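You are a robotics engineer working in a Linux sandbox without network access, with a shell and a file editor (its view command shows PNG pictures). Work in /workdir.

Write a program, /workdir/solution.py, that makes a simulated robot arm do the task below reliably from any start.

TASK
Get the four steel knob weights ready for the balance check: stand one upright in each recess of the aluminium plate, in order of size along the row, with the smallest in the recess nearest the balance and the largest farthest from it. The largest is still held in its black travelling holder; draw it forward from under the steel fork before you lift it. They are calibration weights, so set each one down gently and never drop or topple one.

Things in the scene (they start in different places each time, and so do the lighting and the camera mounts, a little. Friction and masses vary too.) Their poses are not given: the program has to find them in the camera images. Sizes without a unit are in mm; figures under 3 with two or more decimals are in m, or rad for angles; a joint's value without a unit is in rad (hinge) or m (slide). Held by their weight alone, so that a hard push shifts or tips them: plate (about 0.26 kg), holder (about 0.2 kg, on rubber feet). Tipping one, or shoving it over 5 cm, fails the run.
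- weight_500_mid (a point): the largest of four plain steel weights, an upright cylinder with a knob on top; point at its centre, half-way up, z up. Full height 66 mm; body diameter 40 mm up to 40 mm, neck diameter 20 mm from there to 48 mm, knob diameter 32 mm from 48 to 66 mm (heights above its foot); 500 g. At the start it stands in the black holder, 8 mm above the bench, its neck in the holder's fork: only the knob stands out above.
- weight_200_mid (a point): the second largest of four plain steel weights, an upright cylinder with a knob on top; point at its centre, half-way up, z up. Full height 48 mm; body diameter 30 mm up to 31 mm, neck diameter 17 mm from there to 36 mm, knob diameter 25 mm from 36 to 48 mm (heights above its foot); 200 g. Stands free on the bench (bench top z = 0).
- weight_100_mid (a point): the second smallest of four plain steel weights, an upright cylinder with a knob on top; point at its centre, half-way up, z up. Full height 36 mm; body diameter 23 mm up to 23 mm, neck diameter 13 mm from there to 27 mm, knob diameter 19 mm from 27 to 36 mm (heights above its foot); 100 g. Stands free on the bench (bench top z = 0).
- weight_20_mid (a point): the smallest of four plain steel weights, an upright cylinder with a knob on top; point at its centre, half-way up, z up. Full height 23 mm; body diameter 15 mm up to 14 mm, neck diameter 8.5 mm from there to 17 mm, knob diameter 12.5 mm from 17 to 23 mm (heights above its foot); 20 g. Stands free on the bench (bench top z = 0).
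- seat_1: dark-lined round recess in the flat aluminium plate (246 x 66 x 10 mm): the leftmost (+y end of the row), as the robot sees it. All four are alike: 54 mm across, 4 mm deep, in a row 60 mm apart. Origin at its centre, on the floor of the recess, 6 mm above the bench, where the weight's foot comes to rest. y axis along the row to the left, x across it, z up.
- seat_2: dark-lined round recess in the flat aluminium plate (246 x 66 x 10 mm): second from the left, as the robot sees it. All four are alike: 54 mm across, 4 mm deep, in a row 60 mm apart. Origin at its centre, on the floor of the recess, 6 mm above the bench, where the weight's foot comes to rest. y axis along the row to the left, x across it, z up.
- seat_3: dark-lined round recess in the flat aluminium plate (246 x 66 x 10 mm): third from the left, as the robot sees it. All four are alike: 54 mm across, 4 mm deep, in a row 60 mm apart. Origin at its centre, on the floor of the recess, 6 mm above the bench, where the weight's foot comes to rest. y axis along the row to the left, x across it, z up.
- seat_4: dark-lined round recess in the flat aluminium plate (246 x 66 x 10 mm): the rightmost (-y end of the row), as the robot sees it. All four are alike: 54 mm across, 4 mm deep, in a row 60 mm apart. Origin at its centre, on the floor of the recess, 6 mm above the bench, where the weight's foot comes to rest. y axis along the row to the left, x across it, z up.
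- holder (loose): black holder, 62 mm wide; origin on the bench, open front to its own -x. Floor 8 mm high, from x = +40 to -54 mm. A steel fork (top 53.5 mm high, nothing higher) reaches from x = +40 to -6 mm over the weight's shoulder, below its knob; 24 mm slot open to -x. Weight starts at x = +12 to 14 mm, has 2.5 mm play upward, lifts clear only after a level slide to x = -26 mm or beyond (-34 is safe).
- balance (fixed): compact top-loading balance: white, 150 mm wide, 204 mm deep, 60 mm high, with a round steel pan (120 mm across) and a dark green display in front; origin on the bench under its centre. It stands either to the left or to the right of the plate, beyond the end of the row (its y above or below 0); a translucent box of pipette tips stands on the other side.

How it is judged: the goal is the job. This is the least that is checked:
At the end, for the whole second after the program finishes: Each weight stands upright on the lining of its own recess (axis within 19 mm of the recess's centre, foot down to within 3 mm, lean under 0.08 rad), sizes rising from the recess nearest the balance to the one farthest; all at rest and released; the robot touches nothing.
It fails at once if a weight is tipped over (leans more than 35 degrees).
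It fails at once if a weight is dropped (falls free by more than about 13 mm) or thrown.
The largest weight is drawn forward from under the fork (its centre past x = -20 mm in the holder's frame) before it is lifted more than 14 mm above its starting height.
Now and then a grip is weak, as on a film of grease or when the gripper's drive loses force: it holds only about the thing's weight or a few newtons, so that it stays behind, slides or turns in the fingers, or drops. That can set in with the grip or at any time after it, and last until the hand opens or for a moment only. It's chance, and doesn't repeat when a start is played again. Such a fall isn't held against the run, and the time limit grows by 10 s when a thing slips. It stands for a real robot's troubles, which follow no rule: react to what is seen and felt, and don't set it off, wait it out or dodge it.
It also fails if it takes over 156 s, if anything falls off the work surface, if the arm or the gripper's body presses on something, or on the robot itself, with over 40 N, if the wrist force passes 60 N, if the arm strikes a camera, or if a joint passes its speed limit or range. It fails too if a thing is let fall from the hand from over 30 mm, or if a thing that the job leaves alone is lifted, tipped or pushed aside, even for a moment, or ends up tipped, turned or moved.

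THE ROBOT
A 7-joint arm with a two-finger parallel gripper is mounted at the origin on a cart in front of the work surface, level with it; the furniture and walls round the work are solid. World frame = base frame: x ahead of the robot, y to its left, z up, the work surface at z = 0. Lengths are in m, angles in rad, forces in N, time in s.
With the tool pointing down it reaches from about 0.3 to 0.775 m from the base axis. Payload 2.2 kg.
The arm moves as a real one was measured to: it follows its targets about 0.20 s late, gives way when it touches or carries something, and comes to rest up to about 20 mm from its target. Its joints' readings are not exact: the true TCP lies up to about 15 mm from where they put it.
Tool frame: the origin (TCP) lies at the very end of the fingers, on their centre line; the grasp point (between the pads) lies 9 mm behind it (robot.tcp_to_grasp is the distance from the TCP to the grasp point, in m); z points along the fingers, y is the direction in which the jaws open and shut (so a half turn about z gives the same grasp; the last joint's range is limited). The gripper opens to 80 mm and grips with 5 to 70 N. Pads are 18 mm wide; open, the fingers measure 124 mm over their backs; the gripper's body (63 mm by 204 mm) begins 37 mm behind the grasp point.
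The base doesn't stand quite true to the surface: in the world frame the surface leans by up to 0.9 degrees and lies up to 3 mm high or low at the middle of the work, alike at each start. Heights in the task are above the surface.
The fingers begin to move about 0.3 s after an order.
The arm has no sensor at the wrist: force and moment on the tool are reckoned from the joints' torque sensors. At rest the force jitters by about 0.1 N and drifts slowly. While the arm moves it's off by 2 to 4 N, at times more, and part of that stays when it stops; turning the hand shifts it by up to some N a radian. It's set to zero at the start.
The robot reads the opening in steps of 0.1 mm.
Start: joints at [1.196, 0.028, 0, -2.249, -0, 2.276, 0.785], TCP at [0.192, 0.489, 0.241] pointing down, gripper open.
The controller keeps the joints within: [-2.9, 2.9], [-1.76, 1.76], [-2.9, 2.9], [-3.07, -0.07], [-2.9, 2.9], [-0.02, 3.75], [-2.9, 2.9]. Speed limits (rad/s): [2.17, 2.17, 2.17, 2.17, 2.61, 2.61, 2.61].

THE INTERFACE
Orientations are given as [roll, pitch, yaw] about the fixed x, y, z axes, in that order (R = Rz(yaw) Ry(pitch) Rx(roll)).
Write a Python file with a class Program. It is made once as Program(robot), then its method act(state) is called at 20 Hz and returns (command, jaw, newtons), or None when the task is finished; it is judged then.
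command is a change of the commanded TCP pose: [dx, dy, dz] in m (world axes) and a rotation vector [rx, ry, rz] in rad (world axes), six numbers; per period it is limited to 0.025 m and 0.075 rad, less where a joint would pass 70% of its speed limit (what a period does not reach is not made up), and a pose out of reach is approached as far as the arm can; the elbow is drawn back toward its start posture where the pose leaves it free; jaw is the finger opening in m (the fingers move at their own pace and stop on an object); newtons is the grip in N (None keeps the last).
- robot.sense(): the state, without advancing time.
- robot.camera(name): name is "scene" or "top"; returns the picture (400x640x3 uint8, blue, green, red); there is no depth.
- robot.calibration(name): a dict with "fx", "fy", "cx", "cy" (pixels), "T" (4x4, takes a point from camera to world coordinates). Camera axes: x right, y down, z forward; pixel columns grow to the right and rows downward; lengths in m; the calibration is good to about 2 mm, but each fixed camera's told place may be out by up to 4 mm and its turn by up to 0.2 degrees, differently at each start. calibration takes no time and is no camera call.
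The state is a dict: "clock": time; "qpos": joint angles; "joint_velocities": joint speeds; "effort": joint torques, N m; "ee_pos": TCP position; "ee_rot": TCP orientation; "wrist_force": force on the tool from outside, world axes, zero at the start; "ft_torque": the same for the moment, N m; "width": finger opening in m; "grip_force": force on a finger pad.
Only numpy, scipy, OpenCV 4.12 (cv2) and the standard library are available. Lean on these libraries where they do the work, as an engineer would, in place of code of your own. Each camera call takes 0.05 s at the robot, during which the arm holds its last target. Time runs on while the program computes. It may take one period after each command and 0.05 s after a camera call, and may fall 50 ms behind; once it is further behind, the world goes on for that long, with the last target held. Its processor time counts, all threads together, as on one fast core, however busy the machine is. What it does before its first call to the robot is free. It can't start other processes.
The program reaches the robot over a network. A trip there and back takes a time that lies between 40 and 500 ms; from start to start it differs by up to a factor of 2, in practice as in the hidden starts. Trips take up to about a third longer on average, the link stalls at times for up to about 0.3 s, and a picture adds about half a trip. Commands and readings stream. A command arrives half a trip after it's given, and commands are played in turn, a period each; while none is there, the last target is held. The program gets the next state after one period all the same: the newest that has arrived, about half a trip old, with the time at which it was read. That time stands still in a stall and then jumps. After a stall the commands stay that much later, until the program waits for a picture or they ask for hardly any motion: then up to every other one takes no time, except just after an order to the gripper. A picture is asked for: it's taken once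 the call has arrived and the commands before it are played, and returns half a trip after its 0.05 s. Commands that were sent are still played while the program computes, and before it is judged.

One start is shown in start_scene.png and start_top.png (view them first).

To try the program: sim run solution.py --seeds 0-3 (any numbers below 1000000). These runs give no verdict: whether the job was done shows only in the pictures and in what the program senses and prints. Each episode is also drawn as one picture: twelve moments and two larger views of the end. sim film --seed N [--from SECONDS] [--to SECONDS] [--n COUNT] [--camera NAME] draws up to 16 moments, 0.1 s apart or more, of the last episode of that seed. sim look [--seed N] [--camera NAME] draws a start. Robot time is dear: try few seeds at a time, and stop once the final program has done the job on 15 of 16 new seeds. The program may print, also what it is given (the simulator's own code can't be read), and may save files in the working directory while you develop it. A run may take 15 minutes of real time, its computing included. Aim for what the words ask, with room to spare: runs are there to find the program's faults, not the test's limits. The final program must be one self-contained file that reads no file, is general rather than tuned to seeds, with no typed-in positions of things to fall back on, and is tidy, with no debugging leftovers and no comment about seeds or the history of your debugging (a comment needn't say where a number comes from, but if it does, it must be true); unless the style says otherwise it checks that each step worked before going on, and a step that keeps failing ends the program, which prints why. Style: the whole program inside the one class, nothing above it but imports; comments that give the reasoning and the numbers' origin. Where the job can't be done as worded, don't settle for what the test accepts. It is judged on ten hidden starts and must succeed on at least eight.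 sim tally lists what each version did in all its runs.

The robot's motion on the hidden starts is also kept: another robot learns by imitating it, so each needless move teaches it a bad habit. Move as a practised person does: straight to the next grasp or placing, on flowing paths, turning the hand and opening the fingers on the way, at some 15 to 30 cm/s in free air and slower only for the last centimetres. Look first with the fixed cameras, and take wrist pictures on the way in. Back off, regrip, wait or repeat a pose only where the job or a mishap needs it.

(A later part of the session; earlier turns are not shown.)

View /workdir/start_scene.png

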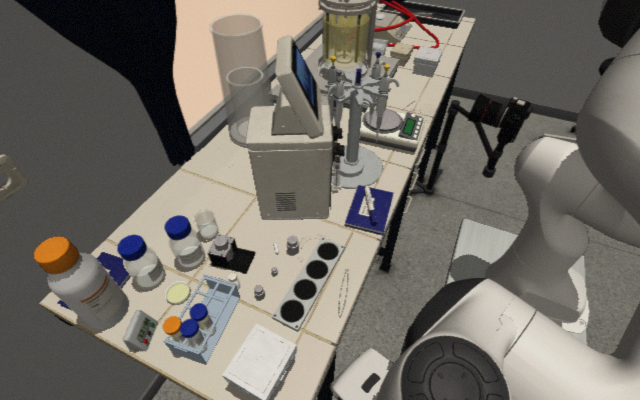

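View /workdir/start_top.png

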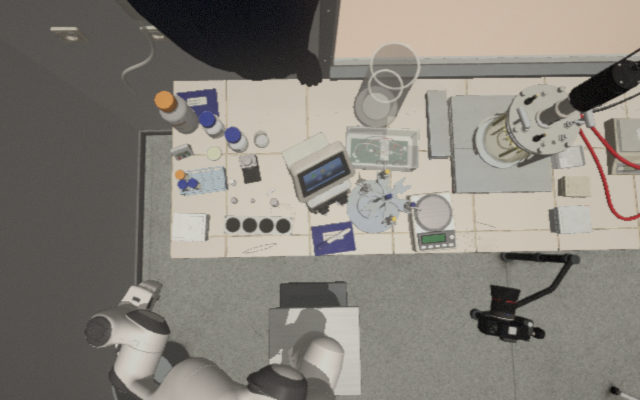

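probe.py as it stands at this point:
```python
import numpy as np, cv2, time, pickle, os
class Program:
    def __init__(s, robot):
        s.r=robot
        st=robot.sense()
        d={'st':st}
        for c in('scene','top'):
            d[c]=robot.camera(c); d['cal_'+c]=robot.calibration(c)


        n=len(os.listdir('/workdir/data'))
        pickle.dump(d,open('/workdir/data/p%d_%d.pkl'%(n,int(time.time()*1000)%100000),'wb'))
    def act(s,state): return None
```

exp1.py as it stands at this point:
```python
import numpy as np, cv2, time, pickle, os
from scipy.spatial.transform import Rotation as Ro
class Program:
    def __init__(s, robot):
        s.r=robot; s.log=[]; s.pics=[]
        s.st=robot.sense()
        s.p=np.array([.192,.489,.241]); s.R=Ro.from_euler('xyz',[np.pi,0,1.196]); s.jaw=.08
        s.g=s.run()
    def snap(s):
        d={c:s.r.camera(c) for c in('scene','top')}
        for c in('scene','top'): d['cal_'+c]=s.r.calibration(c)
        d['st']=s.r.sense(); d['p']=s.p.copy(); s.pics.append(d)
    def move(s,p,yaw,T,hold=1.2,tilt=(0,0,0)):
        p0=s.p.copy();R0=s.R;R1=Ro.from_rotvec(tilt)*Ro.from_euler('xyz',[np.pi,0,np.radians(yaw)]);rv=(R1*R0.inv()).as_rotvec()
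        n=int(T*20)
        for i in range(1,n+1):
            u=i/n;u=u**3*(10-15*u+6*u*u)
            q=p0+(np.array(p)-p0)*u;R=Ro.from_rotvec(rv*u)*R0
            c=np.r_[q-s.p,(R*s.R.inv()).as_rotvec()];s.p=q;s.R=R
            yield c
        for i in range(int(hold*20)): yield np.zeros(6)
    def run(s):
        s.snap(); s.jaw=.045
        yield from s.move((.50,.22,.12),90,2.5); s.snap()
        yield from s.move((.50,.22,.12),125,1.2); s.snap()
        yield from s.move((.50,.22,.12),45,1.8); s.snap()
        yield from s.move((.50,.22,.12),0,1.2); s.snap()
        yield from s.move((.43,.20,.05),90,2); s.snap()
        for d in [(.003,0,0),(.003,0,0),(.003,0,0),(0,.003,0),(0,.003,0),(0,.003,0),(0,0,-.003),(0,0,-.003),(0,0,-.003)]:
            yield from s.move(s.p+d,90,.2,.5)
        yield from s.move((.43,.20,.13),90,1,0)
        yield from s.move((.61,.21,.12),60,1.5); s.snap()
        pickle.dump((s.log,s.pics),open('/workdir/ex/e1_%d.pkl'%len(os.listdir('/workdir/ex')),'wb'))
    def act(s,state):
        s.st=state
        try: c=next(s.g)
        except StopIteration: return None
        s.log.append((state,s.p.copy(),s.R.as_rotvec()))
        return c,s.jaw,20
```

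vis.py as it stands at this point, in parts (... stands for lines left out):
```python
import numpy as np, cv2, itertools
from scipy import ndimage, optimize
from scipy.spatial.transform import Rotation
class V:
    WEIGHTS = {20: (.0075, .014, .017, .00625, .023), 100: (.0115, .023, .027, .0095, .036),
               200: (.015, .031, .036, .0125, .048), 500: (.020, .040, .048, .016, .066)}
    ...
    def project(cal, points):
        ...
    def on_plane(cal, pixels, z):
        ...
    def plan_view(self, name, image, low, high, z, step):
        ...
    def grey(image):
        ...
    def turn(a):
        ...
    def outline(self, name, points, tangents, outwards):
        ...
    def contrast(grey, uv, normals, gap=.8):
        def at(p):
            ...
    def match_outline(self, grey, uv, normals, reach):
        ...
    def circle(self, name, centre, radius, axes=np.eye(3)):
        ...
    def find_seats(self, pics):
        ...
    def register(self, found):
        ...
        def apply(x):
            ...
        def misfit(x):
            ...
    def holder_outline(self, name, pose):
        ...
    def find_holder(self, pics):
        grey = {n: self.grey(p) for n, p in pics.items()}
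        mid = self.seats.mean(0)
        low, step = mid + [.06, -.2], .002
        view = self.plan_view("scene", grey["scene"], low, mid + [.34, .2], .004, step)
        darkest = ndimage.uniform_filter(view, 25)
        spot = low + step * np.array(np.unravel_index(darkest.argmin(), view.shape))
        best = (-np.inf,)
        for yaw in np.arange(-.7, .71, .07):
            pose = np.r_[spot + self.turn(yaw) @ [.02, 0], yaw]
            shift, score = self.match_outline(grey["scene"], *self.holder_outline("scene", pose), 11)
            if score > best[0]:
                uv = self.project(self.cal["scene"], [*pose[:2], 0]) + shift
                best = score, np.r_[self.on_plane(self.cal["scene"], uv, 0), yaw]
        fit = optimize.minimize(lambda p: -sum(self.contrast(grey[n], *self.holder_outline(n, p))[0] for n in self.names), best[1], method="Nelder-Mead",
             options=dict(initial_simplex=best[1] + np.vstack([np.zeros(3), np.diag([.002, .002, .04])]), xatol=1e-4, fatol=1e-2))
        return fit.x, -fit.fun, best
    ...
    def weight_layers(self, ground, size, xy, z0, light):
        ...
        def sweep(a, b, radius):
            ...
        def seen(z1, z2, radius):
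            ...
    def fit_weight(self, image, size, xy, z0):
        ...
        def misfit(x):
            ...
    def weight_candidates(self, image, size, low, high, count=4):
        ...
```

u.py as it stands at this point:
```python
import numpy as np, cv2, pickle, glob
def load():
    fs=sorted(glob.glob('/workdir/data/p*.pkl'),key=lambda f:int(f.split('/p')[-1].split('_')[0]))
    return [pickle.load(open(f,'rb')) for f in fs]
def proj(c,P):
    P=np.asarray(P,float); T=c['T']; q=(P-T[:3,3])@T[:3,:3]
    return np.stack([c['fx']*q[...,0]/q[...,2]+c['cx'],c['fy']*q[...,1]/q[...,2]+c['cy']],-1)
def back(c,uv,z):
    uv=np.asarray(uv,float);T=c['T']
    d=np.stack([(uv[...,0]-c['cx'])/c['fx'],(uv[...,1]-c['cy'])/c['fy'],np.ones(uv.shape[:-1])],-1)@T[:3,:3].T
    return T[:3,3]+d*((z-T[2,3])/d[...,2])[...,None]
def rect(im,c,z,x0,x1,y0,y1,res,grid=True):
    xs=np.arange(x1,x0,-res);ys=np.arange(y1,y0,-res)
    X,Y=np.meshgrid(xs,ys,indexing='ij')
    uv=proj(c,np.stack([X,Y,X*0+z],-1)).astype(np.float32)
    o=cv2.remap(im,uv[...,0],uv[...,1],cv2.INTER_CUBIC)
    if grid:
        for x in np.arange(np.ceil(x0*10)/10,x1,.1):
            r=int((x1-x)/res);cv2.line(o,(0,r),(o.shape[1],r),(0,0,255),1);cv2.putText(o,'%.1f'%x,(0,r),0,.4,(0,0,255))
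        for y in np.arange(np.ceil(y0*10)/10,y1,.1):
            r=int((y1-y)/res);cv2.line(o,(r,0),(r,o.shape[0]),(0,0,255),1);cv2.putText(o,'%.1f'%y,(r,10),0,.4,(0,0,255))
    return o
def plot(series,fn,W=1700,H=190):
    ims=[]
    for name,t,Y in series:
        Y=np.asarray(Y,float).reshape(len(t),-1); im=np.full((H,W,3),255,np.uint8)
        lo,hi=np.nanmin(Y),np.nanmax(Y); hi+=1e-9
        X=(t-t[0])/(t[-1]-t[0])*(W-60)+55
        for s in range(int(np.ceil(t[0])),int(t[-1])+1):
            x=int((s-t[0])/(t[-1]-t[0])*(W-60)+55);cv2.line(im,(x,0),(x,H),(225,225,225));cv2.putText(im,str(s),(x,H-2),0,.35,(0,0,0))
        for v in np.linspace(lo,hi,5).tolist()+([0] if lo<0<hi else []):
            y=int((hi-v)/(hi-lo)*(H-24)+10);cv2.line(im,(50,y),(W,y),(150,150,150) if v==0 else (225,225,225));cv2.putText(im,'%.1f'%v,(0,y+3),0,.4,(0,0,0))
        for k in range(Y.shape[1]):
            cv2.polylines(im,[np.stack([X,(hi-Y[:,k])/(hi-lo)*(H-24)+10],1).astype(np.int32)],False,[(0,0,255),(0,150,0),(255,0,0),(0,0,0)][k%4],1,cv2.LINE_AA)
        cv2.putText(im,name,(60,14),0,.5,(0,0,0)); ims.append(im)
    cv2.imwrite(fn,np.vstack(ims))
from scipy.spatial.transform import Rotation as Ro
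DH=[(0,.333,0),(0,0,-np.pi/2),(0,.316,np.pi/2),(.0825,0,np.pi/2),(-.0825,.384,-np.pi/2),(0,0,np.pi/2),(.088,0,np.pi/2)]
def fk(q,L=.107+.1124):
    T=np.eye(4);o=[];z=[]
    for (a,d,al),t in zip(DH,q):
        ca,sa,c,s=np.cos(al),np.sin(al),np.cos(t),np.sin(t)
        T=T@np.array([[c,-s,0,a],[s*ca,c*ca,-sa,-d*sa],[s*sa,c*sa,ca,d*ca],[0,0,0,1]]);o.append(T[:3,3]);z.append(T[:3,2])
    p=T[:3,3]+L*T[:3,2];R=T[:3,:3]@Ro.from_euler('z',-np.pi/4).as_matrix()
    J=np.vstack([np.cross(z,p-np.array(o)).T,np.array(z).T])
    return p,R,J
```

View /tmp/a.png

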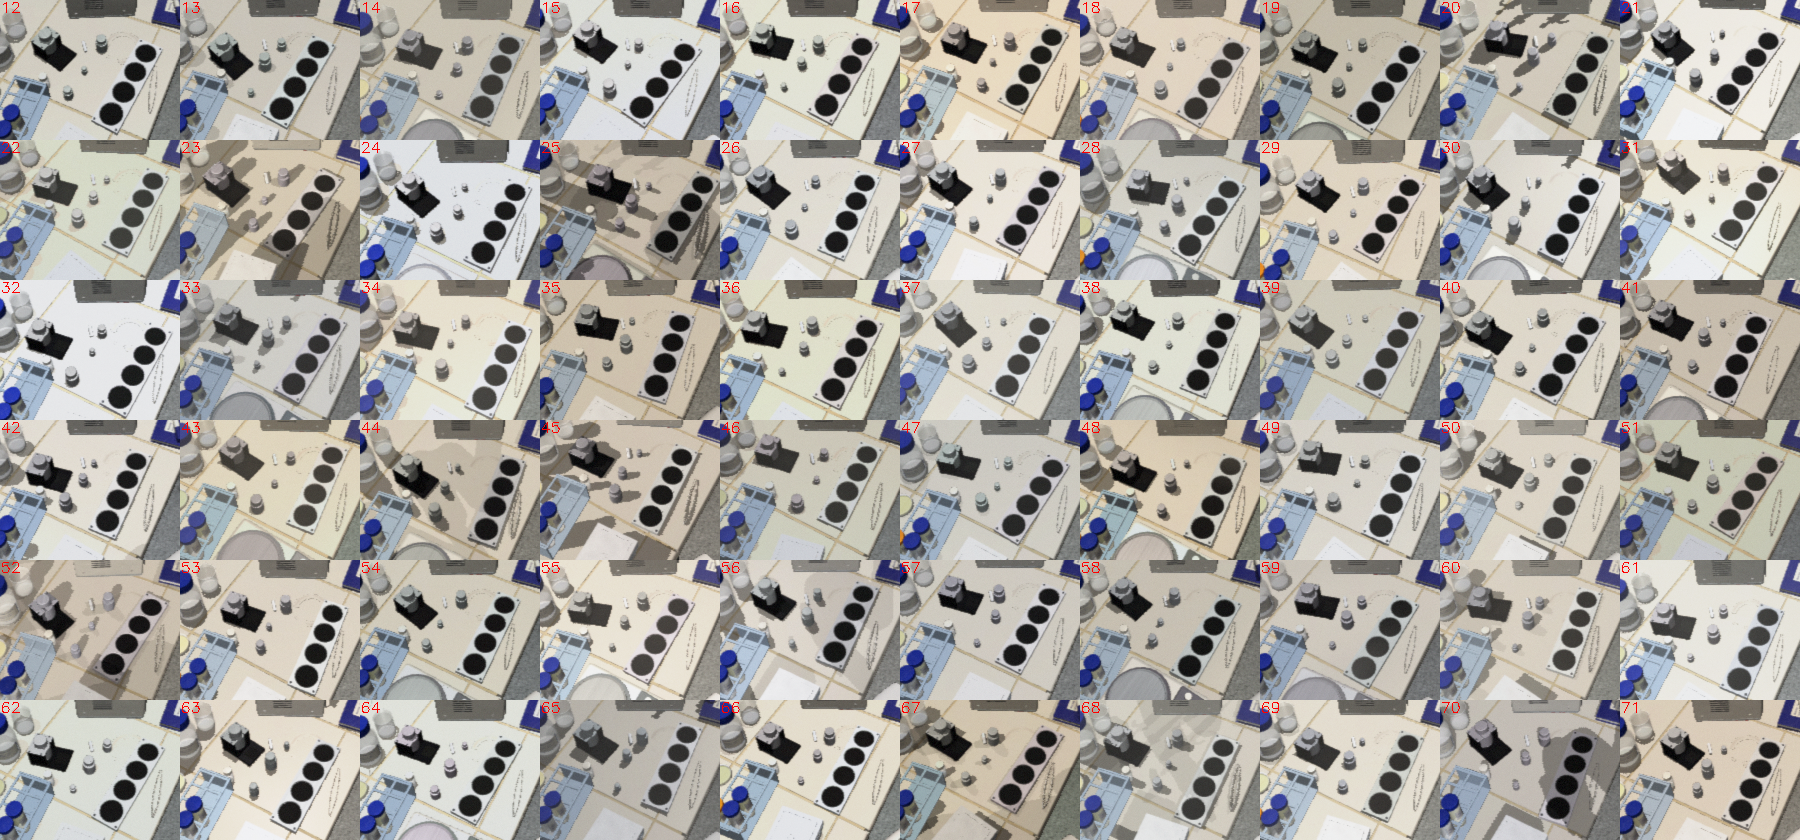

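```bash
cd /workdir; for s in 20 23 25 33 44 45 52 56 65 67 68 70; do sim run probe.py --seeds $s | grep -v peaks | head -1; done; python3 -c "
from u import *
D=load()[12:];o=[];p=[]
for d in D:
    cx,cy=proj(d['cal_scene'],[.56,.21,0.02]).astype(int)
    o.append(cv2.resize(d['scene'][cy-48:cy+48,cx-48:cx+48],None,fx=5,fy=5,interpolation=cv2.INTER_CUBIC))
    cx,cy=proj(d['cal_top'],[.56,.21,0.02]).astype(int)
    p.append(cv2.resize(d['top'][cy-32:cy+28,cx-40:cx+40],None,fx=6,fy=6,interpolation=cv2.INTER_CUBIC))
cv2.imwrite('/tmp/b.png',np.vstack([np.hstack(o[i:i+4]) for i in range(0,12,4)]))
cv2.imwrite('/tmp/a.png',np.vstack([np.hstack(p[i:i+4]) for i in range(0,12,4)]))
"
```

View /tmp/b.png

View /tmp/a.png

```text
seed 20: ran (1.57 s)
seed 23: ran (1.62 s)
seed 25: ran (1.57 s)
seed 33: ran (1.57 s)
seed 44: ran (1.6 s)
seed 45: ran (1.6 s)
seed 52: ran (1.59 s)
seed 56: ran (1.53 s)
seed 65: ran (1.63 s)
seed 67: ran (1.64 s)
seed 68: ran (1.64 s)
seed 70: ran (1.67 s)
```

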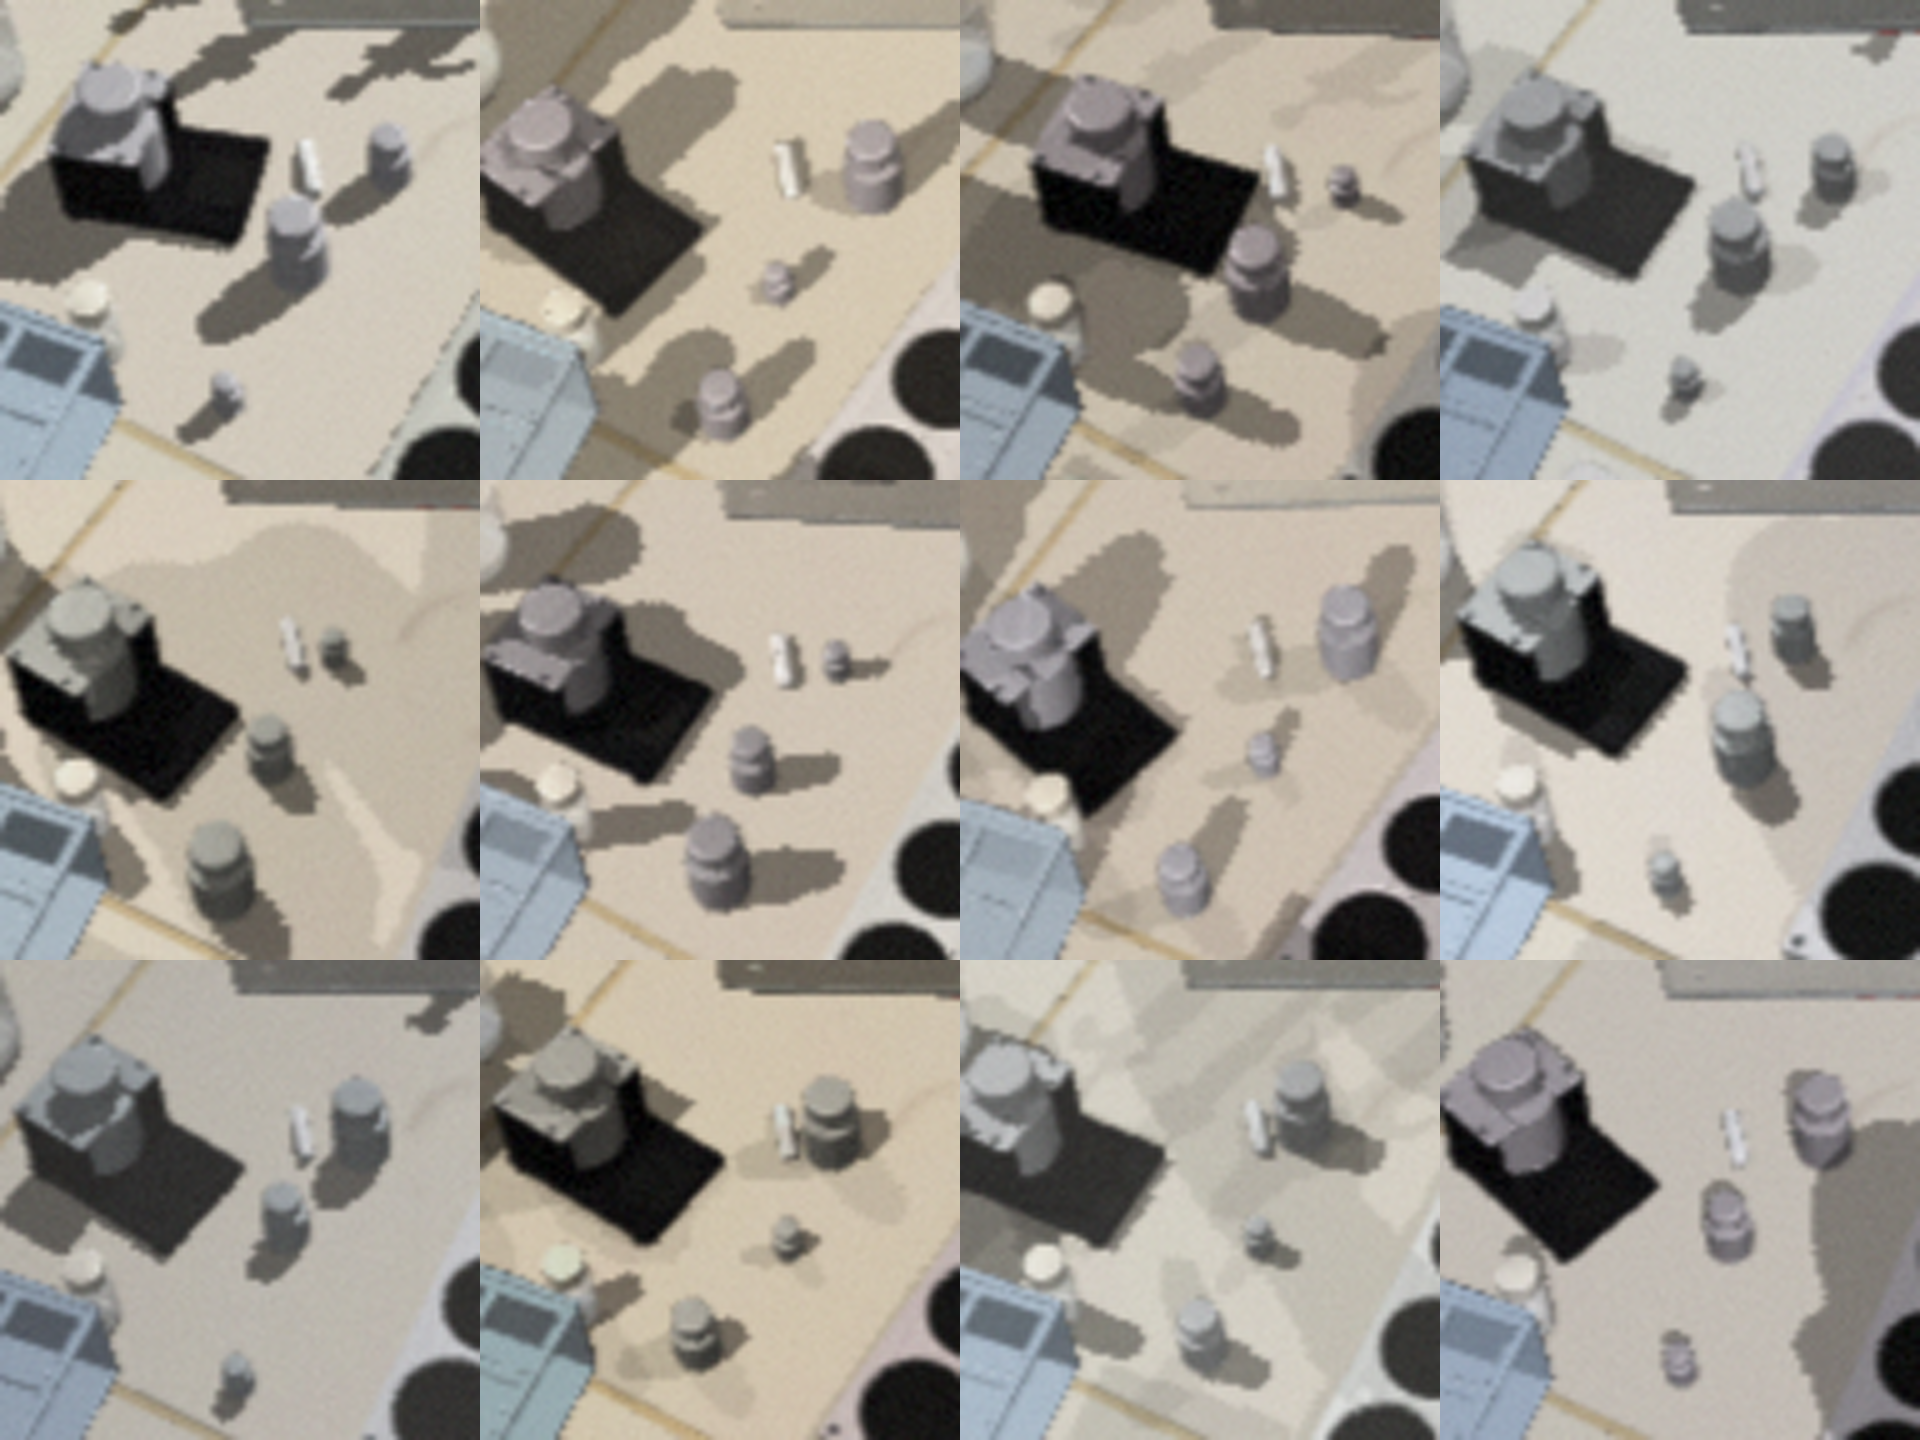

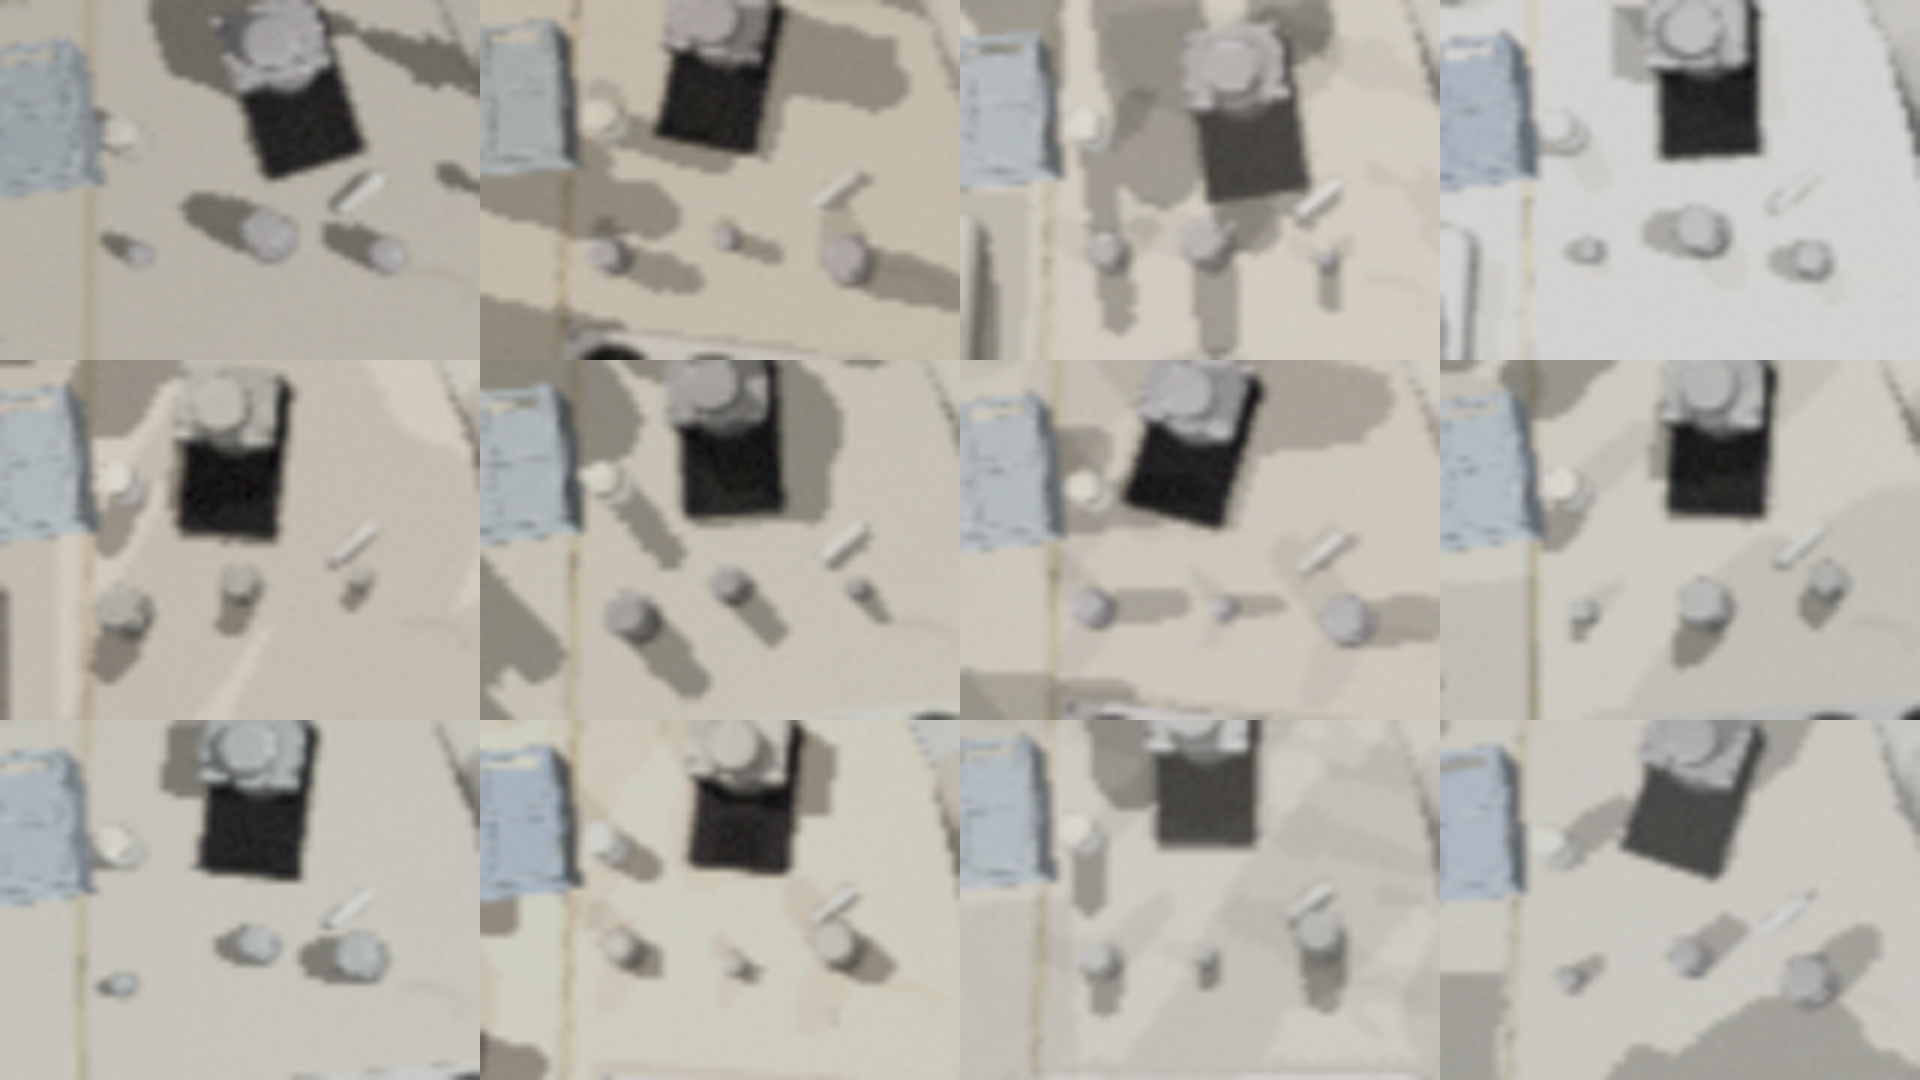

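```bash
cd /workdir; python3 -c "
from u import *
D=load();o=[]
for d in D:
    cx,cy=proj(d['cal_scene'],[.56,.21,0.02]).astype(int)
    im=cv2.GaussianBlur(d['scene'].astype(np.float32),(0,0),.7)[cy-48:cy+48,cx-48:cx+48]
    c=np.log((im[...,0]+10)/(im[...,1:].mean(2)+10));c-=np.median(c)
    o.append(cv2.resize(np.clip(100+c*900,0,255).astype(np.uint8),None,fx=3,fy=3,interpolation=cv2.INTER_NEAREST))
cv2.imwrite('/tmp/b.png',np.vstack([np.hstack(o[i:i+6]) for i in range(0,24,6)]))
"
```

View /tmp/b.png

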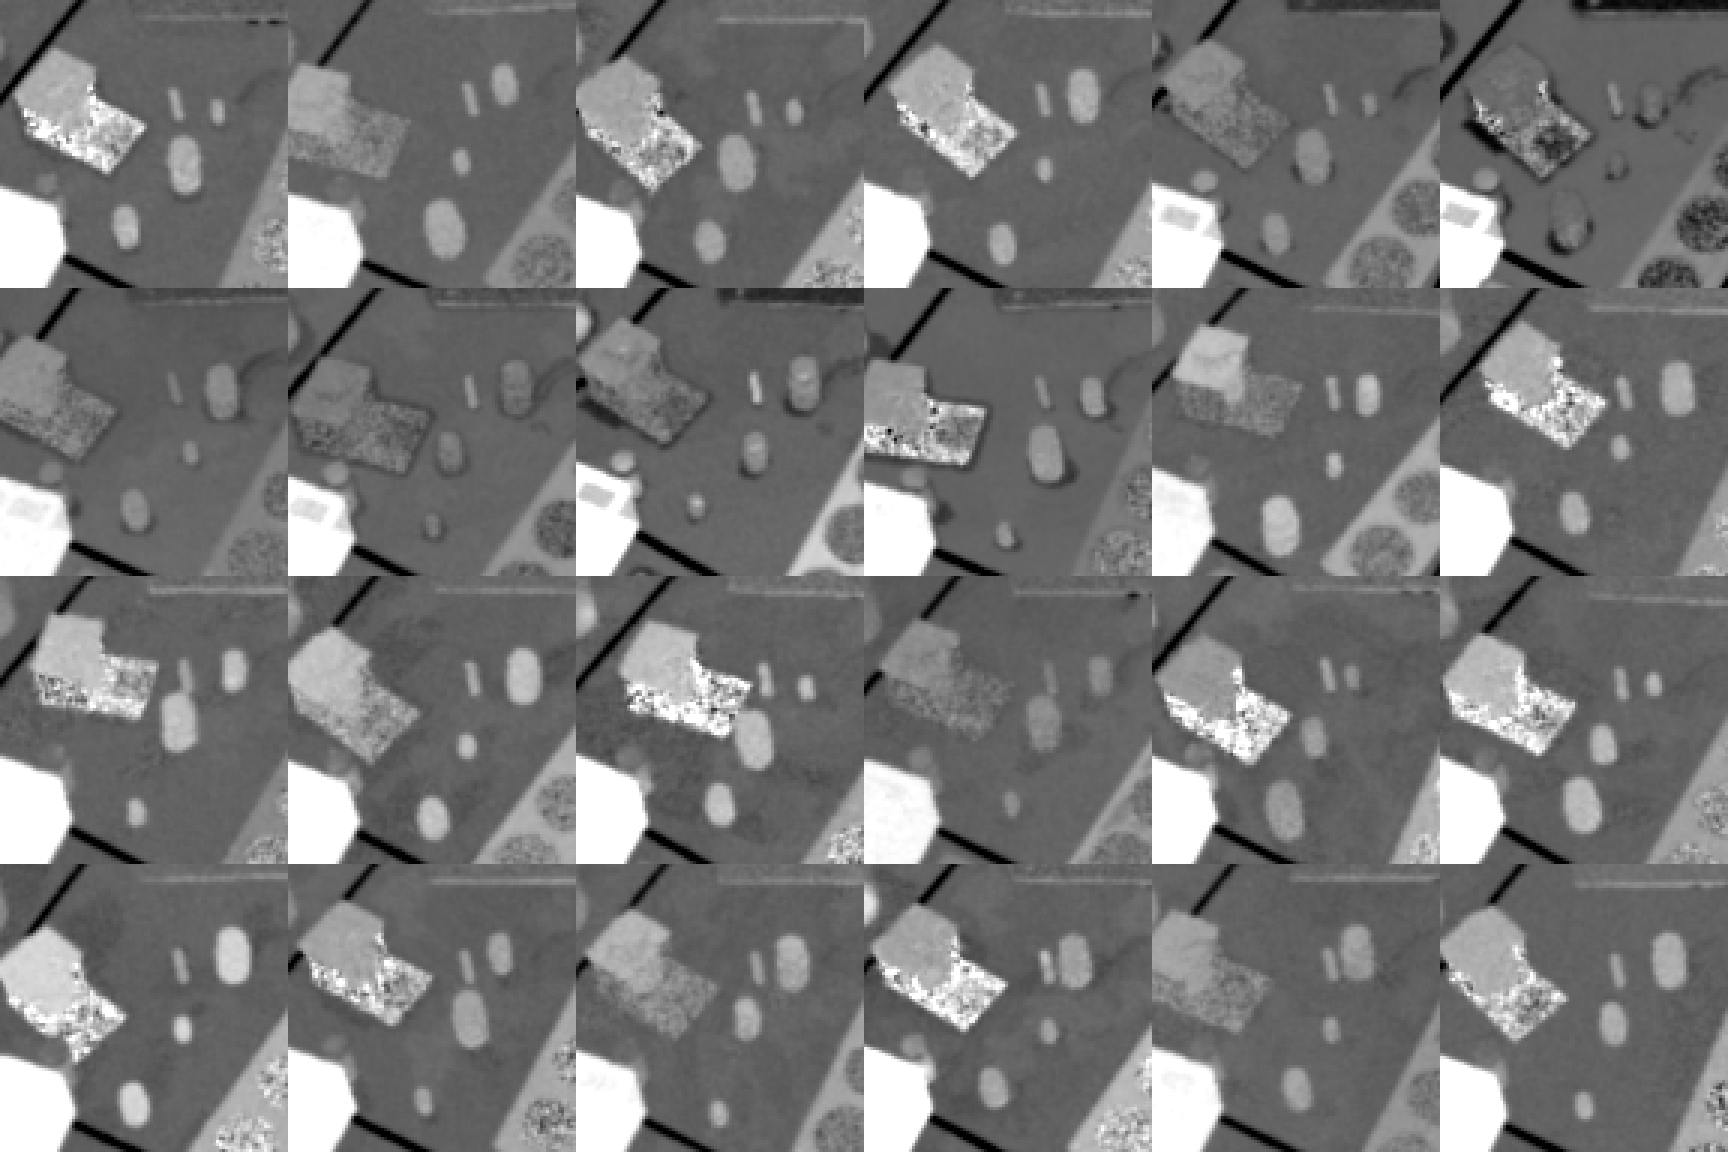

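```bash
cd /workdir; cat > exp2.py <<'E'
import numpy as np, cv2, time, pickle, os
E
python3 - <<'E'
v=open('/workdir/vis.py').read()
e=open('/workdir/exp1.py').read()
e=e[:e.index('    def run(s)')].replace('class Program:','class Program(V):').replace('s.pics.append(d)','s.pics.append(d); return d')
e+='''    def touch(s):
        f0=s.st['wrist_force'][2]
        for i in range(70):
            if s.st['wrist_force'][2]-f0>3: break
            s.p=s.p+[0,0,-.0006]; yield np.array([0,0,-.0006,0,0,0])
        for i in range(14): yield np.zeros(6)
        print('touch',s.st['ee_pos'].round(4),s.p.round(4),s.st['wrist_force'].round(1),round(f0,1))
    def run(s):
        d=s.snap(); s.jaw=.04
        s.cal={c:d['cal_'+c] for c in('scene','top')};pics={c:d[c] for c in s.cal}
        s.register(s.find_seats(pics));h=s.find_holder(pics)[0];k=h[:2]+s.turn(h[2])@[.013,0]
        yield from s.move((.475,.27,.09),125,2.2,.8); s.snap()
        yield from s.move((.475,.22,.09),100,.8,.8); s.snap()
        yield from s.move((.55,.16,.10),125,1,.8); s.snap()
        s.jaw=0.004
        yield from s.move((*s.seats[2],.09),20,1.8,0)
        yield from s.move((*s.seats[2],.028),20,.7,.8)
        yield from s.touch(); s.snap()
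        yield from s.move((*s.seats[2],.12),20,.8,0)
        yield from s.move((k[0]+.008,k[1]+.003,.12),45,1.3,0)
        yield from s.move((k[0]+.008,k[1]+.003,.097),45,.5,.8)
        yield from s.touch(); s.snap()
        yield from s.move(s.p+[0,0,.03],45,.5,0)
        pickle.dump((s.log,s.pics),open('/workdir/ex/e2_%.4f.pkl'%d['cal_scene']['T'][0,3],'wb'))
'''+open('/workdir/exp1.py').read().split("'wb'))\n")[1]
open('/workdir/exp2.py','w').write(v+e)
E
sim run exp2.py --seeds 0-3; ls ex
```

```text
seed 0: ran (21.51 s, 0.17 s of it while the program computed)
  peaks (forces smoothed over 0.04 s; joint_speed as a share of its limit): {'wrist_N': 5.26, 'joint_speed': 0.62}
  printed:
    touch [0.4204 0.1383 0.0104] [0.4272 0.1422 0.007 ] [ 2.7 -3.4  4.8] -2.1
    touch [0.6584 0.2233 0.0824] [0.6674 0.2259 0.0862] [ 2.4 -0.7 -0.4] -2.1
seed 1: ran (22.04 s, 0.18 s of it while the program computed)
  peaks (forces smoothed over 0.04 s; joint_speed as a share of its limit): {'wrist_N': 4.81, 'joint_speed': 0.59}
  printed:
    touch [0.4248 0.167  0.0101] [0.4315 0.1714 0.0076] [-5.2 -0.2  5.8] -0.2
    touch [0.6424 0.2038 0.0763] [0.6511 0.2064 0.0718] [-1.5 -2.2  4.5] 0.4
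seed 2: ran (21.23 s, 0.17 s of it while the program computed)
  peaks (forces smoothed over 0.04 s; joint_speed as a share of its limit): {'wrist_N': 5.0, 'joint_speed': 0.61}
  printed:
    touch [0.4102 0.1428 0.0101] [0.4168 0.1466 0.0064] [-3.4 -3.1  5.3] -0.2
    touch [0.6528 0.2136 0.0825] [0.6617 0.2162 0.0862] [-0.4  0.3  0.4] -1.2
seed 3: ran (22.46 s, 0.19 s of it while the program computed)
  peaks (forces smoothed over 0.04 s; joint_speed as a share of its limit): {'wrist_N': 5.45, 'joint_speed': 0.58}
  printed:
    touch [0.409  0.1355 0.0074] [0.4141 0.1395 0.0022] [-1.1 -1.6  2.9] -1.3
    touch [0.6346 0.199  0.0764] [0.6434 0.2016 0.076 ] [-0.8 -1.9  1.3] -1.2
seed 0 drawn, picture: /workdir/pics/film_29_0.png
seed 1 drawn, picture: /workdir/pics/film_29_1.png
seed 2 drawn, picture: /workdir/pics/film_29_2.png
seed 3 drawn, picture: /workdir/pics/film_29_3.png
4 run
e1_0.pkl
e2_0.2378.pkl
e2_0.2417.pkl
e2_0.2467.pkl
e2_0.2571.pkl
```

```bash
cd /workdir; sed -i 's/L=.107+.1124/L=.2192/' u.py; cat > t2.py <<'E'
from u import *;from vis import V
from scipy import optimize
np.set_printoptions(suppress=True,precision=3,linewidth=200)
v=V();o=[];OBS=[]
def frame6(q):
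    p,R,J=fk(q); return p,R@Ro.from_euler('z',np.pi/4-q[6]).as_matrix()   # x outward, z down
for f in sorted(glob.glob('ex/e2*')):
    log,P=pickle.load(open(f,'rb'));d=P[0];v.cal={c:d['cal_'+c] for c in('scene','top')}
    x=v.register(v.find_seats({c:d[c] for c in v.cal}));row=[]
    for d in P[1:]:
        p,R6=frame6(d['st']['qpos']);G={c:v.grey(d[c]) for c in v.cal}
        def outl(c,x):
            return v.circle(c,p+R6@(x[:3]+[0,0,-.295]),x[3],R6@Ro.from_rotvec([x[5],x[4],0]).as_matrix())
        x0=np.array([0,0,0,.032,-.2,0]);rays=[]
        for c in G:
            sh,sc=v.match_outline(G[c],*outl(c,x0),12);rays.append(v.project(v.cal[c],p+R6@[0,0,-.295])+sh)
        x0[:3]=optimize.least_squares(lambda e:np.concatenate([v.project(v.cal[c],p+R6@(e+[0,0,-.295]))-r for c,r in zip(G,rays)]),np.zeros(3)).x
        r=optimize.minimize(lambda x:-sum(v.contrast(G[c],*outl(c,x))[0] for c in G),x0,method='Nelder-Mead',options=dict(initial_simplex=x0+np.vstack([np.zeros(6),np.diag([.001]*4+[.05]*2)]),xatol=1e-5,fatol=1e-3))
        print(f[6:12],p,(r.x*1000).round(1),round(r.fun,1))
        ims=[]
        for c in G:
            uv=outl(c,r.x)[0];cx,cy=uv.mean(0).astype(int);hw=28 if c=='scene' else 20;k=160/2/hw
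            im=cv2.resize(d[c][cy-hw:cy+hw,cx-hw:cx+hw],(160,160),interpolation=cv2.INTER_CUBIC)
            for u in uv[::2]: cv2.circle(im,tuple(((u-[cx,cy]+hw+.5)*k).astype(int)),0,(0,0,255),-1)
            ims.append(im)
        cx,cy=proj(v.cal['scene'],p).astype(int);hw=20
        im=cv2.resize(d['scene'][cy-hw:cy+hw,cx-hw:cx+hw],(320,320),interpolation=cv2.INTER_CUBIC)
        R=fk(d['st']['qpos'])[1];w=d['st']['width']/2
        for s in(1,-1):
            for a in(1,-1):
                for b in(0,.008):
                    u=proj(v.cal['scene'],p+R@[a*.009,s*(w+b),0]);cv2.circle(im,tuple(((u-[cx,cy]+hw+.5)*8).astype(int)),1,(0,0,255),-1)
        row.append(np.vstack([np.hstack(ims),im]))
    o.append(np.hstack(row))
cv2.imwrite('/tmp/a.png',np.vstack(o))
E
python3 t2.py
```

View /tmp/a.png

```text
0.2378 [0.468 0.265 0.087] [   0.3   -5.1    4.8   34.  -195.7    9.9] -13.7
0.2378 [0.477 0.218 0.08 ] [  -0.4   -4.9    5.2   33.6 -207.4   -8.3] -13.1
0.2378 [0.545 0.159 0.095] [  -0.4   -5.     5.5   33.8 -209.    13.1] -14.4
0.2378 [0.41  0.143 0.01 ] [  -0.6   -5.     3.4   33.8 -205.6    0.6] -13.4
0.2378 [0.653 0.214 0.083] [   0.3   -5.5    5.    33.3 -152.4  -11.3] -10.4
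0.2417 [0.468 0.265 0.087] [  -2.    -3.     3.6   34.  -201.9   11.2] -13.2
0.2417 [0.477 0.218 0.08 ] [  -2.2   -3.     3.9   34.  -203.9   23. ] -13.3
0.2417 [0.545 0.159 0.095] [  -2.2   -3.2    4.    33.9 -204.5   22.3] -14.4
0.2417 [0.42  0.138 0.01 ] [  -2.8   -2.2    2.9   33.8 -204.1    3.7] -12.7
0.2417 [0.658 0.223 0.083] [  -2.4   -2.8    4.    33.5 -164.1   -7.2] -10.6
0.2467 [0.468 0.265 0.087] [  -1.    -2.6    6.4   34.2 -206.9   23.9] -12.8
0.2467 [0.477 0.218 0.08 ] [  -1.2   -2.6    6.7   34.1 -204.5   25.4] -13.2
0.2467 [0.545 0.159 0.095] [  -1.    -3.     6.2   33.9 -213.8   15. ] -14.1
0.2467 [0.409 0.136 0.007] [  -1.5   -1.6    4.5   33.8 -212.    -3.3] -12.5
0.2467 [0.635 0.199 0.076] [  -1.2   -2.5    6.8   33.4 -209.7   -5.3] -11.9
0.2571 [0.468 0.265 0.087] [  -0.    -4.5    5.2   34.  -208.    19.9] -13.5
0.2571 [0.477 0.218 0.08 ] [  -0.3   -4.1    6.    33.8 -205.8   12.3] -13.4
0.2571 [0.545 0.159 0.095] [  -0.7   -4.6    6.    33.8 -213.6   23.3] -14.8
0.2571 [0.425 0.167 0.01 ] [  -0.7   -4.4    4.    34.1 -211.2   34.5] -13.4
0.2571 [0.642 0.204 0.076] [  -1.2   -4.3    6.3   33.3 -218.5   -6.5] -12.6
```

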